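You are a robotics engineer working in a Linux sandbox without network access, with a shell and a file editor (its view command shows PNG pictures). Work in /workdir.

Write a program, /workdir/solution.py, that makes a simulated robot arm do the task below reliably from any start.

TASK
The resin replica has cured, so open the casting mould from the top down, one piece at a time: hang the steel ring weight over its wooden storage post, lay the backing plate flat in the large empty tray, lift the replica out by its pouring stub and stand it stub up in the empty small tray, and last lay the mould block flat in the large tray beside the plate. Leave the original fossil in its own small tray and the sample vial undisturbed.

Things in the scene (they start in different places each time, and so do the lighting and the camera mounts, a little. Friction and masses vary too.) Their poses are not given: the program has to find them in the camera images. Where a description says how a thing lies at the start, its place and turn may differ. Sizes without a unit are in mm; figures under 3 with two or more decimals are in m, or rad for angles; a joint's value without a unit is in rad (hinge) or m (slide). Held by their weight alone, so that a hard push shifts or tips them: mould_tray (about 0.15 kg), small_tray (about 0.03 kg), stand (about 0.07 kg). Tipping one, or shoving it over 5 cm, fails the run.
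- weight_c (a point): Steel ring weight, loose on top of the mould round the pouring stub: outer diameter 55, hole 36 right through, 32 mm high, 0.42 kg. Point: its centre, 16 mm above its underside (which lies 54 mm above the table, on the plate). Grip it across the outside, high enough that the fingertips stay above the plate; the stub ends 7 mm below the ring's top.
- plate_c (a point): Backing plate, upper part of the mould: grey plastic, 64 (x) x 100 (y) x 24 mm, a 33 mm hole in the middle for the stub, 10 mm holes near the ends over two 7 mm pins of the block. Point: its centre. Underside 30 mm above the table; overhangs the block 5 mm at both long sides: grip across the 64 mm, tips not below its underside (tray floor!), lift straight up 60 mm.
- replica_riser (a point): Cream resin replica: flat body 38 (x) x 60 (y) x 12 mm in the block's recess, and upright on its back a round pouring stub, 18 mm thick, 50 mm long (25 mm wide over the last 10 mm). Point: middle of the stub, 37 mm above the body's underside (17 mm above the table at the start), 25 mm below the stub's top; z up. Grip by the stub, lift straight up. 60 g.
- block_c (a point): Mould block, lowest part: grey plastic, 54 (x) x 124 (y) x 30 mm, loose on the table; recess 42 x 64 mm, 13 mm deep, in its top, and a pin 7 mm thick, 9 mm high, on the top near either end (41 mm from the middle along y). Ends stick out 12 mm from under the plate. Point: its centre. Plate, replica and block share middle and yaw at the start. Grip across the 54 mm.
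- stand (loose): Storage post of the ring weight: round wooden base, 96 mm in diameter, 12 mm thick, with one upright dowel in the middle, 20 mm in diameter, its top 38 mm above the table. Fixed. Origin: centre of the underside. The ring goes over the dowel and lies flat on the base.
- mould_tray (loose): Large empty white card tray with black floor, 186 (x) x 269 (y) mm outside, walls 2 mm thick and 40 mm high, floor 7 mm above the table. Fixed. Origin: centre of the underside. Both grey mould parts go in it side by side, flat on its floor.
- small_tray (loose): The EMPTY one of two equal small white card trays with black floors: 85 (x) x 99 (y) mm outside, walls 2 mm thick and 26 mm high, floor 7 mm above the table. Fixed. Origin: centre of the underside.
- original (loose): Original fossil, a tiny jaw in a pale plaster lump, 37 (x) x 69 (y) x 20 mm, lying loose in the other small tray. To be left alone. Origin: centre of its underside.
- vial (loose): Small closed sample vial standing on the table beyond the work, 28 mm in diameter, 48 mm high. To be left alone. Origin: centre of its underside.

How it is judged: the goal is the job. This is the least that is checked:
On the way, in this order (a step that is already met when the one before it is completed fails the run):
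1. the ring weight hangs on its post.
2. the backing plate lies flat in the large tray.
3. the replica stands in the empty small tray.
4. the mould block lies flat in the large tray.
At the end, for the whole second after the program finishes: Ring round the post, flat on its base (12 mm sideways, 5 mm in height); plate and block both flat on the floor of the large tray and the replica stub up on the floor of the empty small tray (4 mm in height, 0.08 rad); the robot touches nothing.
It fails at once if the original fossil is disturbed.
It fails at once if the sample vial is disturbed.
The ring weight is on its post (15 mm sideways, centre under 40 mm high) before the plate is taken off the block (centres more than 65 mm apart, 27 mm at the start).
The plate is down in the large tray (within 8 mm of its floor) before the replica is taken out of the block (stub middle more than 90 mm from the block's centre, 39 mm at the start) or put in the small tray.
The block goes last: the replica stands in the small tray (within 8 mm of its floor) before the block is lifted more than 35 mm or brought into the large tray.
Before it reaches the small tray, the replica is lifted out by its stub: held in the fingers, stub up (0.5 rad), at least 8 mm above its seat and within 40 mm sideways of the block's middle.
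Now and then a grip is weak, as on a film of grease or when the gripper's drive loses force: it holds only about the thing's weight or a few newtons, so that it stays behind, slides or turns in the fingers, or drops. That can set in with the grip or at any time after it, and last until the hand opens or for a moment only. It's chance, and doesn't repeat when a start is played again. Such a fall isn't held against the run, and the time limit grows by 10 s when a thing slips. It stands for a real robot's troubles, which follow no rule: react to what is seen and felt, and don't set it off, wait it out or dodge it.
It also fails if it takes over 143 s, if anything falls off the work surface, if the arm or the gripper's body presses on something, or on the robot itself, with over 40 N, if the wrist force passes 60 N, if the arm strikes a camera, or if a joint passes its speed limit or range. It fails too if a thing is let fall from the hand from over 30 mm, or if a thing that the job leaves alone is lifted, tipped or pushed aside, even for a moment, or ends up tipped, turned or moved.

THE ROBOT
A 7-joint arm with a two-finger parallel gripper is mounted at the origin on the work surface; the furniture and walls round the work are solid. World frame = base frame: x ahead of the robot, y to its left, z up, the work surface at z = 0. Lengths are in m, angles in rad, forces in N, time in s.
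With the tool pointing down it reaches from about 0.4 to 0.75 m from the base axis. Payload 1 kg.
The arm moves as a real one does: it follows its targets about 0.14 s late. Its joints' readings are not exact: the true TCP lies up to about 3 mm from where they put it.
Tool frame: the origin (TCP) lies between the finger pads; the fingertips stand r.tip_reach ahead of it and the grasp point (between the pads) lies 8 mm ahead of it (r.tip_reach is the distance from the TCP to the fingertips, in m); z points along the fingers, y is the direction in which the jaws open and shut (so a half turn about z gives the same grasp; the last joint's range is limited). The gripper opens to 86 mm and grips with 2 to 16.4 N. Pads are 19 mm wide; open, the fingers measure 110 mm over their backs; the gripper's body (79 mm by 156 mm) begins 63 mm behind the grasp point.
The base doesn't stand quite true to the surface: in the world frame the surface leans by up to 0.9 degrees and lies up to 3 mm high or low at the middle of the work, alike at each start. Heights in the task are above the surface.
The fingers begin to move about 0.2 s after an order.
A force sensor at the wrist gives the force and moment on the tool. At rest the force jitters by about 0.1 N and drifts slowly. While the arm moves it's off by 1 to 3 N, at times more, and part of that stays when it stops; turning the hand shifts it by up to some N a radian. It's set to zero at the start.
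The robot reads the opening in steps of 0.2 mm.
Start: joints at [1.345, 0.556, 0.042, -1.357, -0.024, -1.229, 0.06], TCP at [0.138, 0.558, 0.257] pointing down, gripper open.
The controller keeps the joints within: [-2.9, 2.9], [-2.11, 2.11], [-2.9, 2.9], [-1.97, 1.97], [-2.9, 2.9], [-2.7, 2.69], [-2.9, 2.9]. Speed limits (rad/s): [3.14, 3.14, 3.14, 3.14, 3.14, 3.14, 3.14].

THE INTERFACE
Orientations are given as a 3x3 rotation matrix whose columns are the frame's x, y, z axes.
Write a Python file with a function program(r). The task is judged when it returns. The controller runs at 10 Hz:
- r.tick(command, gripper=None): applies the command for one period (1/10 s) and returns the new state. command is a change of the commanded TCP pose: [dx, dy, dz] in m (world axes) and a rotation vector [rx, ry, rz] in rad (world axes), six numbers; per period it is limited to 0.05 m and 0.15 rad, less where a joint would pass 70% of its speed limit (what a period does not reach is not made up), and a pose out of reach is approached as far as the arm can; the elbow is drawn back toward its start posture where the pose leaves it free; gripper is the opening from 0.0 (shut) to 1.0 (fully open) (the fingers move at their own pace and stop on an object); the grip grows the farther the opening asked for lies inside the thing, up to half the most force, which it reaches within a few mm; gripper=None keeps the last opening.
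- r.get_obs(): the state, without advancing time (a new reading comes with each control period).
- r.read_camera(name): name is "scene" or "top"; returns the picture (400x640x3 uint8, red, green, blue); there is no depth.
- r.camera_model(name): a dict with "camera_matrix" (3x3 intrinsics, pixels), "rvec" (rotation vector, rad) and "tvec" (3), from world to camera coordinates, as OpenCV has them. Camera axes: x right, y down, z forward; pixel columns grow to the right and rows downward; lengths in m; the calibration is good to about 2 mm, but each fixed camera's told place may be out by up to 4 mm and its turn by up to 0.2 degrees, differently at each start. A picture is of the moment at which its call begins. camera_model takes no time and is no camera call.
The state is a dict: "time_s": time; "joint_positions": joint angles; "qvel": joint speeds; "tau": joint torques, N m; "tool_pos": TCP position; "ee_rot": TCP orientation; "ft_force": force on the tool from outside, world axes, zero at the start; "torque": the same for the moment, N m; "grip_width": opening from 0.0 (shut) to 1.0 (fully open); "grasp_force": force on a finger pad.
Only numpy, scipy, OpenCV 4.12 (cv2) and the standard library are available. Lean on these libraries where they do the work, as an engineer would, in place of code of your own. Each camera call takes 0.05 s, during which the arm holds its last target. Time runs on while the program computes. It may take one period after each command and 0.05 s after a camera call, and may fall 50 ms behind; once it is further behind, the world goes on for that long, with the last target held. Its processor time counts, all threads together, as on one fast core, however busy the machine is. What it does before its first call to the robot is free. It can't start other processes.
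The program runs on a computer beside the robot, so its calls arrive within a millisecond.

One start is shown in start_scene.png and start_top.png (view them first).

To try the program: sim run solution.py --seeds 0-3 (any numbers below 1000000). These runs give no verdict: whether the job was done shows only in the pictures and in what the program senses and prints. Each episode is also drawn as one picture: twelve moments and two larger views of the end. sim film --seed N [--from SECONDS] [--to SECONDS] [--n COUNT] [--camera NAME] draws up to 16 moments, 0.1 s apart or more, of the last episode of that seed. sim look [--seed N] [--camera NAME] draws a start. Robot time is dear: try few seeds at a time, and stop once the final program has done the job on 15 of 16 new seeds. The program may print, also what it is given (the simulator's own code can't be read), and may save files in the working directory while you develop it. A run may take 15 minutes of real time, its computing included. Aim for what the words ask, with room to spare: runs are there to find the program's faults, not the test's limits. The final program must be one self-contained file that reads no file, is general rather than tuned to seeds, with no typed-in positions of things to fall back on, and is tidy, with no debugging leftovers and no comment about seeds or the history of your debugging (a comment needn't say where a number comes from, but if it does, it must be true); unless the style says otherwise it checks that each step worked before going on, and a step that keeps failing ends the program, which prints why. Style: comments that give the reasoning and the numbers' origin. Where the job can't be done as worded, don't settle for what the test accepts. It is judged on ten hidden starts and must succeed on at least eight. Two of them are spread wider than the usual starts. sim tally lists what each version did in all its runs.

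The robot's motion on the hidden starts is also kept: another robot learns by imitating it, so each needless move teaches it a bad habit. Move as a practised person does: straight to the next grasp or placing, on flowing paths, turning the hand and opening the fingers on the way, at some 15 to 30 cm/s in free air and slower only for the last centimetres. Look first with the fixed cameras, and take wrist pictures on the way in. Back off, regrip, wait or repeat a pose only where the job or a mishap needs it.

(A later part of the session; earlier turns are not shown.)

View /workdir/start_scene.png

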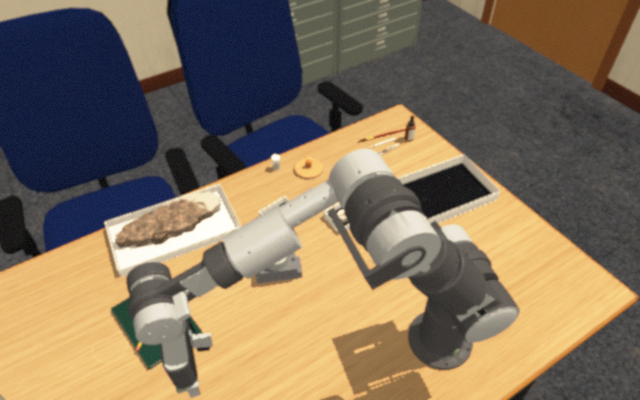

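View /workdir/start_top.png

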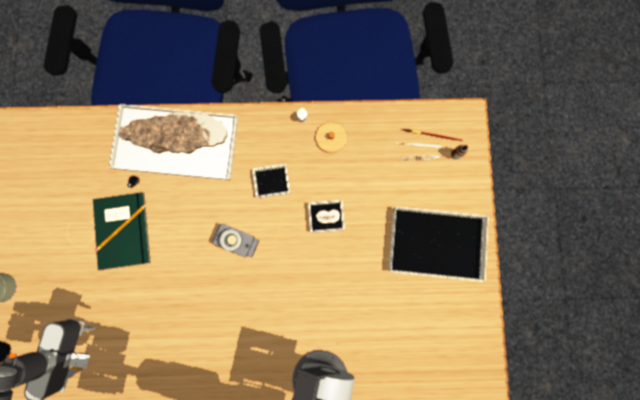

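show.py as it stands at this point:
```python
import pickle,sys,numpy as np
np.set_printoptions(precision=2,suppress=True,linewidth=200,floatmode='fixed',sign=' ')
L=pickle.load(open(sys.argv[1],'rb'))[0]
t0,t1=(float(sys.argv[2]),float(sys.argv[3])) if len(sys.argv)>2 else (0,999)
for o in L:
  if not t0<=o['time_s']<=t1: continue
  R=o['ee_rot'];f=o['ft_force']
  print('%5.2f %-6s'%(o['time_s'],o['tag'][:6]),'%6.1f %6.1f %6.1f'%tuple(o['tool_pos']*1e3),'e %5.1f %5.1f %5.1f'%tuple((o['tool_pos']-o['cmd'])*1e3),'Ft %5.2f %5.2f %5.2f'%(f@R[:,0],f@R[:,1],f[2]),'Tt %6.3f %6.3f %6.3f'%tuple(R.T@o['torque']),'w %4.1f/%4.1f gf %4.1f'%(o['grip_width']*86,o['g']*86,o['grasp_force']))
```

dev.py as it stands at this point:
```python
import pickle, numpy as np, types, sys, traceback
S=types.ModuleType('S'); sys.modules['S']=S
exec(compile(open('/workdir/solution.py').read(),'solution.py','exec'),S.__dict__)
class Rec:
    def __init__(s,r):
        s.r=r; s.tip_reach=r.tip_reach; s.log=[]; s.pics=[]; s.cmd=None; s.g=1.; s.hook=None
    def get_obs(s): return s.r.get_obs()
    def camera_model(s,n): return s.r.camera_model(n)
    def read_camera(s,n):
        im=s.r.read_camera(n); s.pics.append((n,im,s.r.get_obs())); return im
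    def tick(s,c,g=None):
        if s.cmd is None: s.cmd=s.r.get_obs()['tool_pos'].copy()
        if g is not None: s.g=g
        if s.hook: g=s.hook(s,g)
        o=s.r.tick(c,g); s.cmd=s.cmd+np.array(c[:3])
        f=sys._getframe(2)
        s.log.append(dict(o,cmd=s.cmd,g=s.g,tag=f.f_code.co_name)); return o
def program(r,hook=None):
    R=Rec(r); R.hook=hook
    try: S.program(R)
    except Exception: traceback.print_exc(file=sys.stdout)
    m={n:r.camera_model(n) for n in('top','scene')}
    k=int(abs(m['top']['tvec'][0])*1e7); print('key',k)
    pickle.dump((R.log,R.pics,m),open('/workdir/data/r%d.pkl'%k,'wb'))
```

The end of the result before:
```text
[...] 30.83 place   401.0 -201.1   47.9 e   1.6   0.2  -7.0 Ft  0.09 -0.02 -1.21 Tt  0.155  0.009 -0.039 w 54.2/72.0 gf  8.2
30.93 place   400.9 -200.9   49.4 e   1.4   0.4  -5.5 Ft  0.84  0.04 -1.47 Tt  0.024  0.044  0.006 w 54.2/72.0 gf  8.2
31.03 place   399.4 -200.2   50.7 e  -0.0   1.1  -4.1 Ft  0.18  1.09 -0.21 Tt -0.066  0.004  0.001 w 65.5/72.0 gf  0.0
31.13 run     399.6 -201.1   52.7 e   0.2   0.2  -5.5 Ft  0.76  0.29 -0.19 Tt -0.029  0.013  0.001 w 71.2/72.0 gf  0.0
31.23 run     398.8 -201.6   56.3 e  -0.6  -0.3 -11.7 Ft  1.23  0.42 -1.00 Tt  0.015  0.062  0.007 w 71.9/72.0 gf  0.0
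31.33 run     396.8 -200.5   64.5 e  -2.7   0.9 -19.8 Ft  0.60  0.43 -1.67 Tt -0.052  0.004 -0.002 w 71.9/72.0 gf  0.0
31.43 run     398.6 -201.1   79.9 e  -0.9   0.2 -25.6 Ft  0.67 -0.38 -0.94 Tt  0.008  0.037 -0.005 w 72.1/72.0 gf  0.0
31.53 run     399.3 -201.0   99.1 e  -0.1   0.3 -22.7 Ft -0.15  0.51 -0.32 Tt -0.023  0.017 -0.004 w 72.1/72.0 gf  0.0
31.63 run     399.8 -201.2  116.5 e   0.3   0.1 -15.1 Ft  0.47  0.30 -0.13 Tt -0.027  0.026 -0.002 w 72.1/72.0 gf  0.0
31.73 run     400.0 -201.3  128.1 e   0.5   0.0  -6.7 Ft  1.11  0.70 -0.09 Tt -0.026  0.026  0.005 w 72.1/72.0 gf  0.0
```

```bash
cd /workdir; sim film --seed 2 --from 24.5 --to 30.5 --n 12 --camera scene;  python3 show.py data/r207897.pkl 24 30 | awk 'NR<22 || NR>38'
```

```text
picture: /workdir/pics/part_0_2.png
24.09 pick    550.9 -110.0  117.2 e   4.4  33.4   9.8 Ft -0.07 -0.12 -0.21 Tt  0.021 -0.006  0.004 w 82.1/82.0 gf  0.0
24.19 pick    548.3 -136.0  113.1 e   4.2  30.5  12.0 Ft -0.76  1.21  0.74 Tt  0.004 -0.010  0.010 w 82.1/82.0 gf  0.0
24.29 pick    545.7 -160.2  107.4 e   3.1  21.2  15.2 Ft -1.10 -0.22  0.10 Tt -0.031 -0.035  0.009 w 82.1/82.0 gf  0.0
24.39 pick    544.0 -178.0   98.9 e   1.9   7.7  19.6 Ft -1.30  0.98  0.51 Tt -0.045 -0.053  0.000 w 82.1/82.0 gf  0.0
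24.49 pick    543.2 -185.5   85.6 e   1.1   0.2  20.6 Ft -1.01  0.46  0.30 Tt  0.020 -0.051  0.005 w 82.1/82.0 gf  0.0
24.59 pick    545.8 -189.2   72.6 e   3.7  -3.5  22.0 Ft  0.32  1.11  0.28 Tt -0.046  0.011  0.010 w 82.1/82.0 gf  0.0
24.69 pick    544.8 -187.4   56.8 e   2.7  -1.7  17.8 Ft -1.31  0.54 -0.71 Tt  0.005 -0.012  0.009 w 82.1/82.0 gf  0.0
24.79 pick    544.1 -185.1   43.0 e   2.0   0.6  12.8 Ft -0.25  0.20 -0.72 Tt  0.025  0.015  0.015 w 82.1/82.0 gf  0.0
24.89 pick    543.5 -185.7   33.5 e   1.4   0.0   6.5 Ft  0.05  0.58 -0.66 Tt  0.002 -0.010  0.001 w 82.1/82.0 gf  0.0
24.99 pick    543.0 -185.9   28.6 e   0.9  -0.2   1.6 Ft -0.25 -0.24 -0.49 Tt  0.010 -0.012  0.009 w 82.1/82.0 gf  0.0
25.09 close   543.5 -186.0   27.7 e   1.4  -0.3   0.7 Ft -0.60  0.12 -0.20 Tt  0.011 -0.003  0.001 w 82.1/78.0 gf  0.0
25.19 close   543.3 -186.1   27.0 e   1.2  -0.4  -0.0 Ft -0.25  0.23 -0.60 Tt  0.001  0.003  0.010 w 82.1/74.0 gf  0.0
25.29 close   542.8 -186.0   26.4 e   0.7  -0.3  -0.6 Ft -0.43 -0.03 -0.63 Tt  0.008 -0.010  0.008 w 78.5/70.0 gf  0.0
25.39 close   542.6 -185.9   25.7 e   0.5  -0.2  -1.3 Ft -0.56  0.03 -0.15 Tt  0.005 -0.009  0.010 w 74.5/66.0 gf  0.0
25.49 close   542.3 -185.8   25.2 e   0.2  -0.1  -1.8 Ft -0.99 -0.00  0.24 Tt -0.010 -0.000  0.008 w 70.6/62.0 gf  0.0
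25.59 close   542.0 -185.8   24.7 e  -0.1  -0.1  -2.3 Ft -0.79  0.09  0.23 Tt  0.000 -0.004  0.015 w 66.6/58.0 gf  0.0
25.69 close   542.0 -185.7   25.0 e  -0.1  -0.0  -2.0 Ft -0.82  0.26  0.23 Tt  0.019 -0.008  0.008 w 62.6/54.0 gf  0.0
25.79 close   542.8 -186.0   26.1 e   0.7  -0.3  -0.9 Ft -0.56  0.20  0.08 Tt -0.012 -0.003  0.006 w 58.6/50.0 gf  0.0
25.89 close   542.5 -185.6   26.4 e   0.4   0.1  -0.6 Ft -0.21 -0.09 -0.30 Tt  0.045 -0.017  0.001 w 54.6/46.0 gf  0.2
25.99 close   542.6 -185.7   26.4 e   0.5   0.0  -0.6 Ft -0.24  0.58 -1.70 Tt  0.000 -0.007 -0.000 w 54.2/42.0 gf  8.2
26.09 close   542.7 -185.9   26.6 e   0.6  -0.2  -0.4 Ft -0.46  0.60 -1.44 Tt  0.005 -0.012 -0.004 w 54.2/ 0.0 gf  8.2
27.89 place   436.0   82.7  116.2 e  18.2 -30.8   5.1 Ft -0.30  0.01 -1.13 Tt  0.028 -0.011 -0.001 w 54.2/ 0.0 gf  8.2
27.99 place   425.4  108.3  116.1 e  17.4 -28.7   8.6 Ft -0.18  0.35 -2.06 Tt  0.058 -0.020  0.005 w 54.2/ 0.0 gf  8.2
28.09 place   416.9  133.6  115.1 e  15.7 -19.8  13.8 Ft  0.25 -0.32 -1.24 Tt  0.030  0.063  0.003 w 54.2/ 0.0 gf  8.2
28.19 place   408.6  152.2  109.5 e  10.0  -7.6  18.5 Ft  0.49 -0.98 -1.12 Tt  0.088  0.059  0.001 w 54.2/ 0.0 gf  8.2
28.29 place   404.7  162.3  100.5 e   6.1   2.3  19.7 Ft  0.36 -0.16 -1.47 Tt  0.066  0.058  0.000 w 54.2/ 0.0 gf  8.2
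28.39 place   403.1  163.2   89.0 e   4.6   3.3  18.2 Ft  0.25  0.22 -1.03 Tt  0.012  0.028  0.005 w 54.2/ 0.0 gf  8.2
28.49 place   401.4  160.9   76.5 e   2.9   0.9  15.6 Ft  0.16 -0.44 -1.86 Tt  0.027 -0.041  0.006 w 54.2/ 0.0 gf  8.2
28.59 place   400.9  160.5   65.1 e   2.3   0.5  14.1 Ft -0.06  0.16 -2.25 Tt  0.016 -0.003 -0.007 w 54.2/ 0.0 gf  8.2
28.69 place   400.3  160.0   54.5 e   1.7   0.0  10.5 Ft -0.69  0.33 -0.41 Tt  0.004  0.001  0.007 w 54.2/ 0.0 gf  8.2
28.79 place   400.3  159.1   46.9 e   1.8  -0.8   6.4 Ft -0.88  0.56  0.82 Tt -0.049 -0.084  0.021 w 54.2/ 0.0 gf  8.2
28.89 place   400.2  159.1   44.0 e   1.7  -0.9   7.0 Ft -0.16 -2.69 15.99 Tt  0.500 -0.026  0.010 w 54.2/ 0.0 gf  8.2
28.99 place   400.3  159.4   41.1 e   1.7  -0.5  -2.8 Ft  0.13 -1.92 14.79 Tt  0.359  0.017  0.025 w 54.2/72.0 gf  8.2
29.09 place   400.2  159.4   41.3 e   1.7  -0.5  -2.7 Ft -0.25  0.14  3.70 Tt -0.041  0.008  0.060 w 54.2/72.0 gf  8.2
29.19 place   397.6  158.8   40.8 e  -0.9  -1.1  -3.2 Ft -0.76 -0.62 -0.08 Tt  0.065 -0.016  0.009 w 65.5/72.0 gf  0.0
29.29 run     397.9  158.9   41.4 e  -0.7  -1.0  -5.8 Ft -0.08 -0.09 -0.28 Tt -0.008  0.017  0.014 w 71.2/72.0 gf  0.0
29.39 run     396.8  158.6   44.7 e  -1.7  -1.3 -12.4 Ft -0.23  0.67 -0.51 Tt -0.020  0.013 -0.002 w 71.9/72.0 gf  0.0
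29.49 run     396.0  158.4   53.4 e  -2.5  -1.6 -20.0 Ft -0.39  0.35 -0.87 Tt  0.035  0.000  0.006 w 71.9/72.0 gf  0.0
29.59 run     397.5  158.9   68.8 e  -1.0  -1.0 -25.8 Ft -0.46  0.37 -0.17 Tt -0.006  0.003 -0.002 w 72.1/72.0 gf  0.0
29.69 run     397.7  159.3   87.8 e  -0.8  -0.7 -23.1 Ft  0.14 -0.25  0.18 Tt  0.028  0.004  0.008 w 72.1/72.0 gf  0.0
29.79 run     398.4  159.6  105.3 e  -0.2  -0.4 -15.5 Ft -0.33 -0.13 -0.09 Tt  0.015  0.006  0.004 w 72.1/72.0 gf  0.0
29.89 run     398.4  159.6  117.0 e  -0.1  -0.4  -7.0 Ft -0.53 -0.67 -0.02 Tt  0.033 -0.001  0.002 w 72.1/72.0 gf  0.0
```

View /workdir/pics/part_0_2.png

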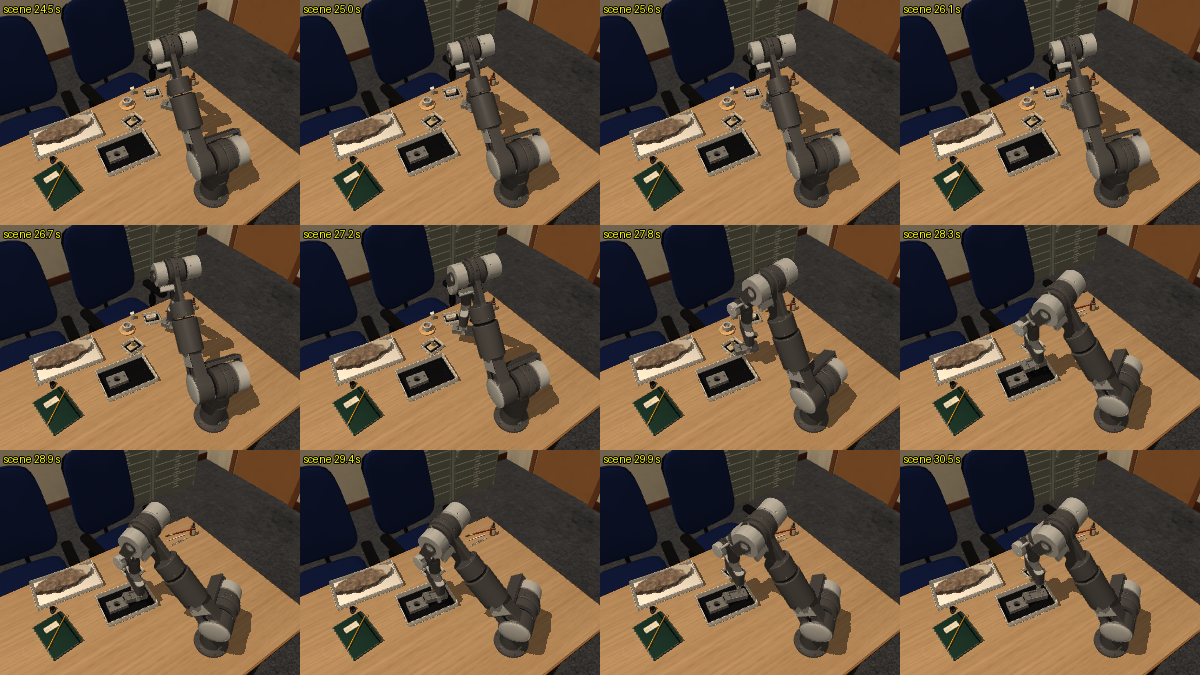

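```bash
cd /workdir; cat > fk.py <<'E'
import pickle,glob,numpy as np
from scipy.spatial.transform import Rotation as Ro
np.set_printoptions(precision=4,suppress=True,linewidth=180)
L=sum([pickle.load(open(f,'rb'))[0] for f in glob.glob('data/r*.pkl')],[])
Q=np.array([o['joint_positions'] for o in L]);P=np.array([o['tool_pos'] for o in L]);RR=np.array([o['ee_rot'] for o in L])
import itertools
def chain(Q,sg):
    R=np.tile(np.eye(3),(len(Q),1,1));o=[R]
    for i in range(7):
        R=R@Ro.from_rotvec(np.outer(Q[:,i]*sg[i],[0,0,1] if i%2==0 else [0,1,0])).as_matrix();o.append(R)
    return o
best=min(itertools.product([1,-1],repeat=7),key=lambda sg:np.std(np.swapaxes(chain(Q[::40],sg)[-1],1,2)@RR[::40],axis=0).sum())
C=chain(Q,best);print(best,(np.swapaxes(C[-1],1,2)@RR).mean(0),np.std(np.swapaxes(C[-1],1,2)@RR,axis=0).sum())
A=np.concatenate(C,2).reshape(-1,24);x=np.linalg.lstsq(A,P.ravel(),rcond=1e-6)[0];print(x.reshape(8,3),np.abs(A@x-P.ravel()).max())
print(Q.min(0),Q.max(0))
L=pickle.load(open('data/r133786.pkl','rb'))[0]
for a,b in((2.2,4.0),(9.8,10.6),(27.4,28.2)):
  q0=None
  for o in L:
    if a<o['time_s']<b:
        if q0 is None:q0=o['joint_positions']
        print('%.2f'%o['time_s'],((o['joint_positions']-q0)*1e3).round(1),((o['tool_pos']-o['cmd'])*1e3).round(1),o['tau'].round(1))
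  print()
E
python3 fk.py
```

```text
(1, 1, 1, -1, 1, -1, 1) [[-1. -0.  0.]
 [ 0. -1. -0.]
 [ 0. -0.  1.]] 1.46739209212276e-15
[[-0.     -0.      0.1411]
 [-0.      0.0471  0.1411]
 [ 0.      0.0471  0.2266]
 [-0.     -0.0363  0.2266]
 [-0.     -0.0363  0.1759]
 [-0.     -0.023   0.1759]
 [ 0.     -0.023   0.1451]
 [-0.      0.      0.1451]] 1.1657341758564144e-15
[-0.693   0.3663 -0.5983 -1.9599 -0.2385 -1.2435 -1.6085] [ 1.3445  1.0763  0.2943 -0.9508  0.6081 -0.506   1.6662]
2.23 [0. 0. 0. 0. 0. 0. 0.] [ 4.7  5.2 20.1] [ -1.1 -15.8  -6.4   3.2   0.6   0.7  -0.2]
2.33 [-0.3 21.1 -3.  -8.   4.3 24.2 -3.6] [ 4.3  3.1 11.8] [  1.3 -19.3  -6.2   3.3   0.6   0.6  -0.2]
2.43 [ -0.2  34.4  -5.7 -13.6   7.6  36.6  -6.1] [3.2 0.7 4.5] [  4.1 -20.4  -6.2   3.5   0.6   0.7  -0.2]
2.53 [  0.3  39.   -8.2 -14.8   9.7  41.   -7.9] [ 3.3 -0.2  2.2] [  4.5 -18.2  -6.    3.    0.6   0.7  -0.2]
2.63 [  2.5  40.6 -10.  -15.1  11.8  42.1  -9.4] [ 2.7 -0.2  1.5] [  4.  -17.4  -6.2   2.9   0.6   0.7  -0.2]
2.73 [  4.6  41.7 -11.6 -15.3  13.5  42.4 -10.8] [ 2.1 -0.2  1. ] [  4.  -17.3  -6.2   2.9   0.6   0.7  -0.2]
2.83 [  6.4  42.6 -13.2 -15.3  15.   42.4 -12.1] [ 1.7 -0.2  0.6] [  4.  -17.3  -6.2   3.    0.6   0.6  -0.2]
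2.93 [  7.8  43.3 -14.7 -15.3  16.5  42.4 -13.4] [ 1.3 -0.3  0.4] [  4.  -17.3  -6.3   3.3   0.6   0.6  -0.2]
3.03 [  9.   43.8 -16.1 -15.3  17.9  42.4 -14.6] [ 1.1 -0.4  0.2] [  4.  -17.3  -6.2   3.6   0.7   0.5  -0.2]
3.13 [ 10.   44.3 -17.5 -15.3  19.2  42.4 -15.7] [ 0.9 -0.5  0.1] [  4.  -17.3  -6.3   4.1   0.6   0.4  -0.3]
3.23 [ 10.9  44.6 -18.7 -15.3  20.5  42.4 -16.9] [ 0.8 -0.7 -0. ] [  4.  -17.3  -6.3   4.7   0.6   0.3  -0.2]
3.33 [ 11.6  45.  -20.  -15.1  21.6  42.8 -18. ] [ 0.9 -0.7 -0.1] [  4.2 -17.4  -6.3   5.5   0.7   0.1  -0.2]
3.43 [ 12.5  45.2 -21.2 -14.9  22.7  43.1 -19. ] [ 0.9 -0.7 -0.1] [  4.1 -17.2  -6.3   6.3   0.7  -0.2  -0.2]
3.53 [ 13.3  45.3 -22.4 -14.9  23.8  43.4 -19.9] [ 0.9 -0.7 -3.4] [  4.2 -23.   -6.3   7.7   0.7  -1.1  -0.2]
3.63 [ 14.5  45.5 -23.6 -14.   24.6  35.  -20.7] [ -0.7  -2.2 -12.1] [  4.1 -43.9  -6.5   9.    0.6  -1.1  -0.2]
3.73 [ 15.8  37.2 -25.1 -12.7  25.9  12.5 -20.7] [ -3.9  -5.  -19. ] [  4.3 -48.1  -7.   12.1   0.3  -0.4  -0.2]
3.83 [ 17.7  15.  -28.2  -0.7  25.4  -9.8 -20.6] [ -0.8  -2.  -20.3] [  4.3 -43.3  -6.6  10.1  -0.3  -1.1  -0.1]
3.93 [ 19.7 -10.7 -30.9  11.3  25.7 -42.8 -20.7] [ -1.1   1.3 -18.5] [  3.3 -39.3  -6.6  10.2  -0.8  -0.8  -0.1]

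9.83 [0. 0. 0. 0. 0. 0. 0.] [ 1.1 -4.8 -0.8] [  3.6 -29.7  -0.6   8.3  -1.4  -0.8   0.2]
9.93 [-0.4 -0.1  2.1  1.  -4.  -0.9  3.7] [ 1.1 -4.4 -0.8] [  3.  -33.2  -0.    8.5  -1.3  -0.5   0.2]
10.03 [-0.2 -0.3  4.8  2.4 -7.5 -1.1  7.1] [ 1.  -3.1 -4.2] [  3.8 -42.6  -0.1   8.2  -1.2  -0.7   0.2]
10.13 [  0.2  -3.    7.3   3.1 -11.7  -6.   12.1] [ -0.2  -2.5 -12.2] [  4.9 -48.3  -2.2   9.   -1.6  -0.9   0.2]
10.23 [  3.2 -17.8   6.4   6.6 -21.6 -21.8  20.4] [ -0.9  -0.9 -16.1] [  5.5 -44.9  -8.7   9.2  -1.5  -0.8   0.2]
10.33 [ 10.8 -38.1   2.8  13.3 -32.4 -45.2  30.6] [ -2.4   2.2 -19.4] [  3.  -44.7 -10.3   9.2  -1.7  -0.8   0.2]
10.43 [ 16.2 -62.5  -9.2  21.3 -48.1 -73.9  43.3] [ -0.3   0.9 -19.1] [  4.5 -42.3  -8.5   9.5  -1.5  -0.9   0.2]
10.53 [  22.   -87.   -18.2   30.5  -63.4 -104.5   56.9] [ -0.3   1.3 -16. ] [  3.8 -39.6  -8.5   9.5  -1.5  -0.8   0.2]

27.43 [0. 0. 0. 0. 0. 0. 0.] [0.8 2.4 0.1] [ -4.7 -27.5  -0.6   0.7   0.4   0.8  -0.3]
27.53 [-1.  -0.2  0.4 -0.6  0.6  1.  -2.1] [1.  2.2 0. ] [ -5.  -27.7  -0.6   0.2   0.4   0.9  -0.2]
27.63 [-1.1 -0.3  0.4 -0.8  0.5  1.2 -2.3] [ 1.   2.2 -3.5] [ -3.8 -34.6  -1.5   0.4   0.2   0.2  -0.2]
27.73 [-1.6 -0.7  0.6 -1.7 -0.4  0.5 -3.1] [  0.8   1.5 -12.8] [  1.3 -45.1  -5.6   1.8  -0.7  -1.4  -0. ]
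27.83 [ -1.9 -11.3  -2.2  -4.1  -2.9 -21.8  -0.1] [ -2.8  -2.2 -19.9] [  5.6 -49.7  -9.1   5.2  -1.6  -0.5   0.2]
27.93 [  4.9 -35.4 -13.1  -1.8 -11.3 -45.2   6.7] [ -2.   -2.9 -21.8] [  4.3 -44.2  -8.5   8.7  -1.5  -0.9   0.2]
28.03 [ 12.7 -61.9 -25.5   4.1 -20.4 -76.8  14.5] [ -1.4  -3.5 -21. ] [  4.4 -42.4  -8.    9.1  -1.4  -0.8   0.2]
28.13 [  20.1  -87.1  -35.    13.1  -28.4 -107.8   22.4] [ -4.9   2.  -16.1] [  2.1 -38.8  -8.6   9.   -1.6  -0.8   0.2]
```

```bash
cd /workdir; python3 - <<'E'
import pickle,numpy as np
np.set_printoptions(precision=3,suppress=True,linewidth=180)
for k in (77764,122458):
  L=pickle.load(open(f'data/r{k}.pkl','rb'))[0]
  for o in L[::3]:
    if o['joint_positions'][3]<-1.9: print('%.1f'%o['time_s'],o['tag'],'r %.3f z %.3f'%(np.hypot(*o['tool_pos'][:2]),o['tool_pos'][2]),o['joint_positions'],((o['tool_pos']-o['cmd'])*1e3).round(1),o['ee_rot'][:2,2])
  print(L[-1]['tool_pos']-L[-1]['cmd'],L[-1]['ee_rot'][:2,2])
E
```

```text
29.2 place r 0.432 z 0.117 [ 0.304  0.546 -0.218 -1.919  0.176 -0.691  0.981] [ 7.3 35.6  2.9] [ 0.004 -0.   ]
29.5 place r 0.425 z 0.120 [ 0.158  0.547 -0.279 -1.925  0.23  -0.687  0.921] [13.1 34.8  7. ] [0.012 0.001]
29.8 place r 0.422 z 0.117 [-0.009  0.562 -0.318 -1.926  0.271 -0.682  0.837] [19.  32.2  9. ] [ 0.012 -0.001]
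30.1 place r 0.417 z 0.106 [-0.154  0.592 -0.353 -1.936  0.325 -0.655  0.713] [14.2  7.7 16. ] [ 0.013 -0.004]
30.4 place r 0.413 z 0.077 [-0.174  0.66  -0.373 -1.949  0.412 -0.599  0.618] [ 5.4 -0.8 16.3] [ 0.008 -0.002]
30.7 place r 0.410 z 0.047 [-0.176  0.729 -0.376 -1.956  0.49  -0.547  0.546] [2.2 0.2 6.5] [-0.001  0.   ]
31.0 place r 0.410 z 0.042 [-0.177  0.744 -0.383 -1.955  0.511 -0.537  0.526] [ 1.4 -1.7 -2.9] [-0.001 -0.002]
31.3 run r 0.407 z 0.045 [-0.171  0.738 -0.392 -1.956  0.506 -0.553  0.533] [ -2.   -0.3 -12.1] [-0.009  0.002]
31.6 run r 0.407 z 0.088 [-0.122  0.665 -0.453 -1.929  0.457 -0.655  0.579] [ -0.7   0.4 -23. ] [-0.005  0.001]
[-0.     0.    -0.007] [-0.002  0.   ]
17.5 place r 0.479 z 0.074 [ 0.682  0.609  0.102 -1.912 -0.105 -0.618 -0.589] [ 3.3  1.3 15.8] [0.008 0.004]
17.8 place r 0.476 z 0.044 [ 0.704  0.672  0.072 -1.918 -0.088 -0.554 -0.606] [ 1.4 -0.3  5.9] [ 0.002 -0.   ]
18.1 place r 0.476 z 0.033 [ 0.718  0.699  0.053 -1.917 -0.072 -0.527 -0.621] [ 0.8 -0.6  4.6] [ 0.002 -0.001]
18.4 place r 0.476 z 0.028 [ 0.728  0.709  0.039 -1.915 -0.057 -0.515 -0.636] [ 0.9 -0.4 -2.5] [0.004 0.001]
18.7 pick r 0.473 z 0.031 [ 0.734  0.707  0.03  -1.909 -0.041 -0.533 -0.649] [ -1.3  -2.3 -13.6] [-0.004 -0.006]
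19.6 pick r 0.446 z 0.127 [ 0.617  0.504 -0.057 -1.918  0.038 -0.717 -0.814] [-5.9 35.4 -1. ] [0.005 0.   ]
19.9 pick r 0.433 z 0.132 [ 0.488  0.492 -0.131 -1.933  0.091 -0.717 -0.931] [-5.6 35.6  0.2] [0.006 0.   ]
20.2 pick r 0.431 z 0.137 [ 0.326  0.492 -0.172 -1.922  0.121 -0.73  -1.008] [-8.2 34.9  2.1] [0.007 0.001]
33.7 place r 0.458 z 0.109 [ 0.496  0.529  0.027 -1.93  -0.019 -0.671 -0.872] [35.7 -1.8  8.2] [0.009 0.007]
34.0 place r 0.418 z 0.097 [ 0.816  0.589 -0.296 -1.956  0.295 -0.623 -1.125] [ 7.   9.5 16.5] [0.008 0.015]
34.3 place r 0.416 z 0.069 [ 0.857  0.671 -0.358 -1.954  0.429 -0.572 -1.247] [ 4.5 10.  18.2] [0.011 0.016]
34.6 place r 0.413 z 0.046 [ 0.858  0.729 -0.374 -1.956  0.503 -0.536 -1.314] [ 4.1  5.6 -4.6] [0.008 0.009]
34.9 run r 0.408 z 0.050 [ 0.868  0.726 -0.393 -1.958  0.503 -0.553 -1.312] [ 1.2  0.3 -4.3] [ 0.001 -0.   ]
35.2 run r 0.404 z 0.076 [ 0.897  0.681 -0.433 -1.949  0.471 -0.618 -1.281] [ -2.2  -2.7 -26. ] [-0.004 -0.004]
35.5 run r 0.405 z 0.124 [ 0.949  0.602 -0.497 -1.909  0.415 -0.733 -1.229] [-1.3 -1.7 -7.5] [-0. -0.]
[-0.001 -0.002 -0.007] [-0. -0.]
```

```bash
cd /workdir; cat > cal.py <<'E'
exec(open('/workdir/dev.py').read().replace('def program','def _p'))
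def program(r):
    R=Rec(r); a=S.Arm(R); UP=S.UP
    def go(legs,Rr=None,es=0):
        out=[]
        for p,Q in S.timed(legs,a.R,a.R if Rr is None else Rr,es): a.tick(p,Q,0.); out.append(a.at-p)
        return np.array(out)
    for k,xy in enumerate([(0.33,0.42),(0.56,0.30),(0.76,0.17),(0.55,-0.02),(0.60,-0.27),(0.30,-0.36)]):
        up=np.r_[xy,0.11]
        go([(S.arch(a.p,up),.28,1),(S.line(up,np.r_[xy,.032]),.12,0)],S.pointing_down(S.azimuth(up)),0.015)
        f=np.median(a.forces[-4:])
        while a.forces[-1]-f<3 and a.p[2]>0.005: a.tick(a.p-0.0012*UP)
        print(xy,'table z %.1f'%((a.at[2]-.019)*1e3),'F %.1f'%(a.forces[-1]-f))
        a.tick(a.p+0.004*UP)
        go([(S.line(a.p,a.p+.03*UP),.1,0)]);go([(S.line(a.p,a.p-.025*UP),.1,0)])
        for v in (0.1,0.035,0.02):
          for i in range(7): a.tick()
          p=a.p.copy(); e0=a.at-p
          e=go([(S.line(p,p+.008*UP),v,0),(S.line(p+.008*UP,p+.06*UP),.13,0)])
          print('  ',v,((e-e0)[:,:2]@np.array(xy)/np.hypot(*xy)*1e3).round(1))
          if k>2 or v==0.02: break
          go([(S.line(a.p,p),.12,0)])
        go([(S.line(a.p,up),.2,0)])
E
sim run cal.py --seeds 17
```

```text
seed 17: ran (52.9 s)
  peaks (forces smoothed over 0.04 s; joint_speed as a share of its limit): {'wrist_N': 11.54, 'joint_speed': 0.4}
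  printed:
    (0.33, 0.42) table z -2.7 F 5.1
       0.1 [-0.1 -0.8 -3.9 -3.9 -2.9 -1.1 -0.2]
       0.035 [-0.  -0.1 -2.1 -2.  -3.  -3.7 -1.6 -0.6  0.2]
       0.02 [-0.  -0.  -0.5 -1.9 -2.  -2.  -2.5 -3.7 -1.5 -0.6  0.2]
    (0.56, 0.3) table z -0.6 F 3.4
       0.1 [-0.1 -0.5 -3.8 -3.5 -2.8 -1.2 -0.3]
       0.035 [-0.   0.  -1.6 -2.1 -2.5 -3.5 -1.5 -0.5  0.2]
       0.02 [-0.1 -0.  -0.4 -1.6 -2.4 -1.8 -2.6 -3.3 -1.3 -0.4  0.1]
    (0.76, 0.17) table z 1.1 F 5.4
       0.1 [-0.1 -0.5 -4.3 -4.7 -1.4 -0.5 -0.2]
       0.035 [-0.1 -0.  -1.5 -3.3 -3.6 -2.  -0.5 -0.1  0.4]
       0.02 [-0.1 -0.  -0.3 -1.3 -2.3 -3.  -2.8 -1.9 -0.5 -0.   0.3]
    (0.55, -0.02) table z 10.6 F 8.3
       0.1 [-0.  -0.8 -4.4 -4.2 -2.3 -1.  -0.2]
    (0.6, -0.27) table z -1.2 F 3.0
       0.1 [-0.1 -0.5 -3.9 -3.5 -2.7 -1.2 -0.2]
    (0.3, -0.36) table z -4.3 F 7.9
       0.1 [-0.  -1.  -4.  -4.4 -2.5 -1.2 -0.4]
seed 17 drawn, picture: /workdir/pics/film_31_17.png
1 run
```

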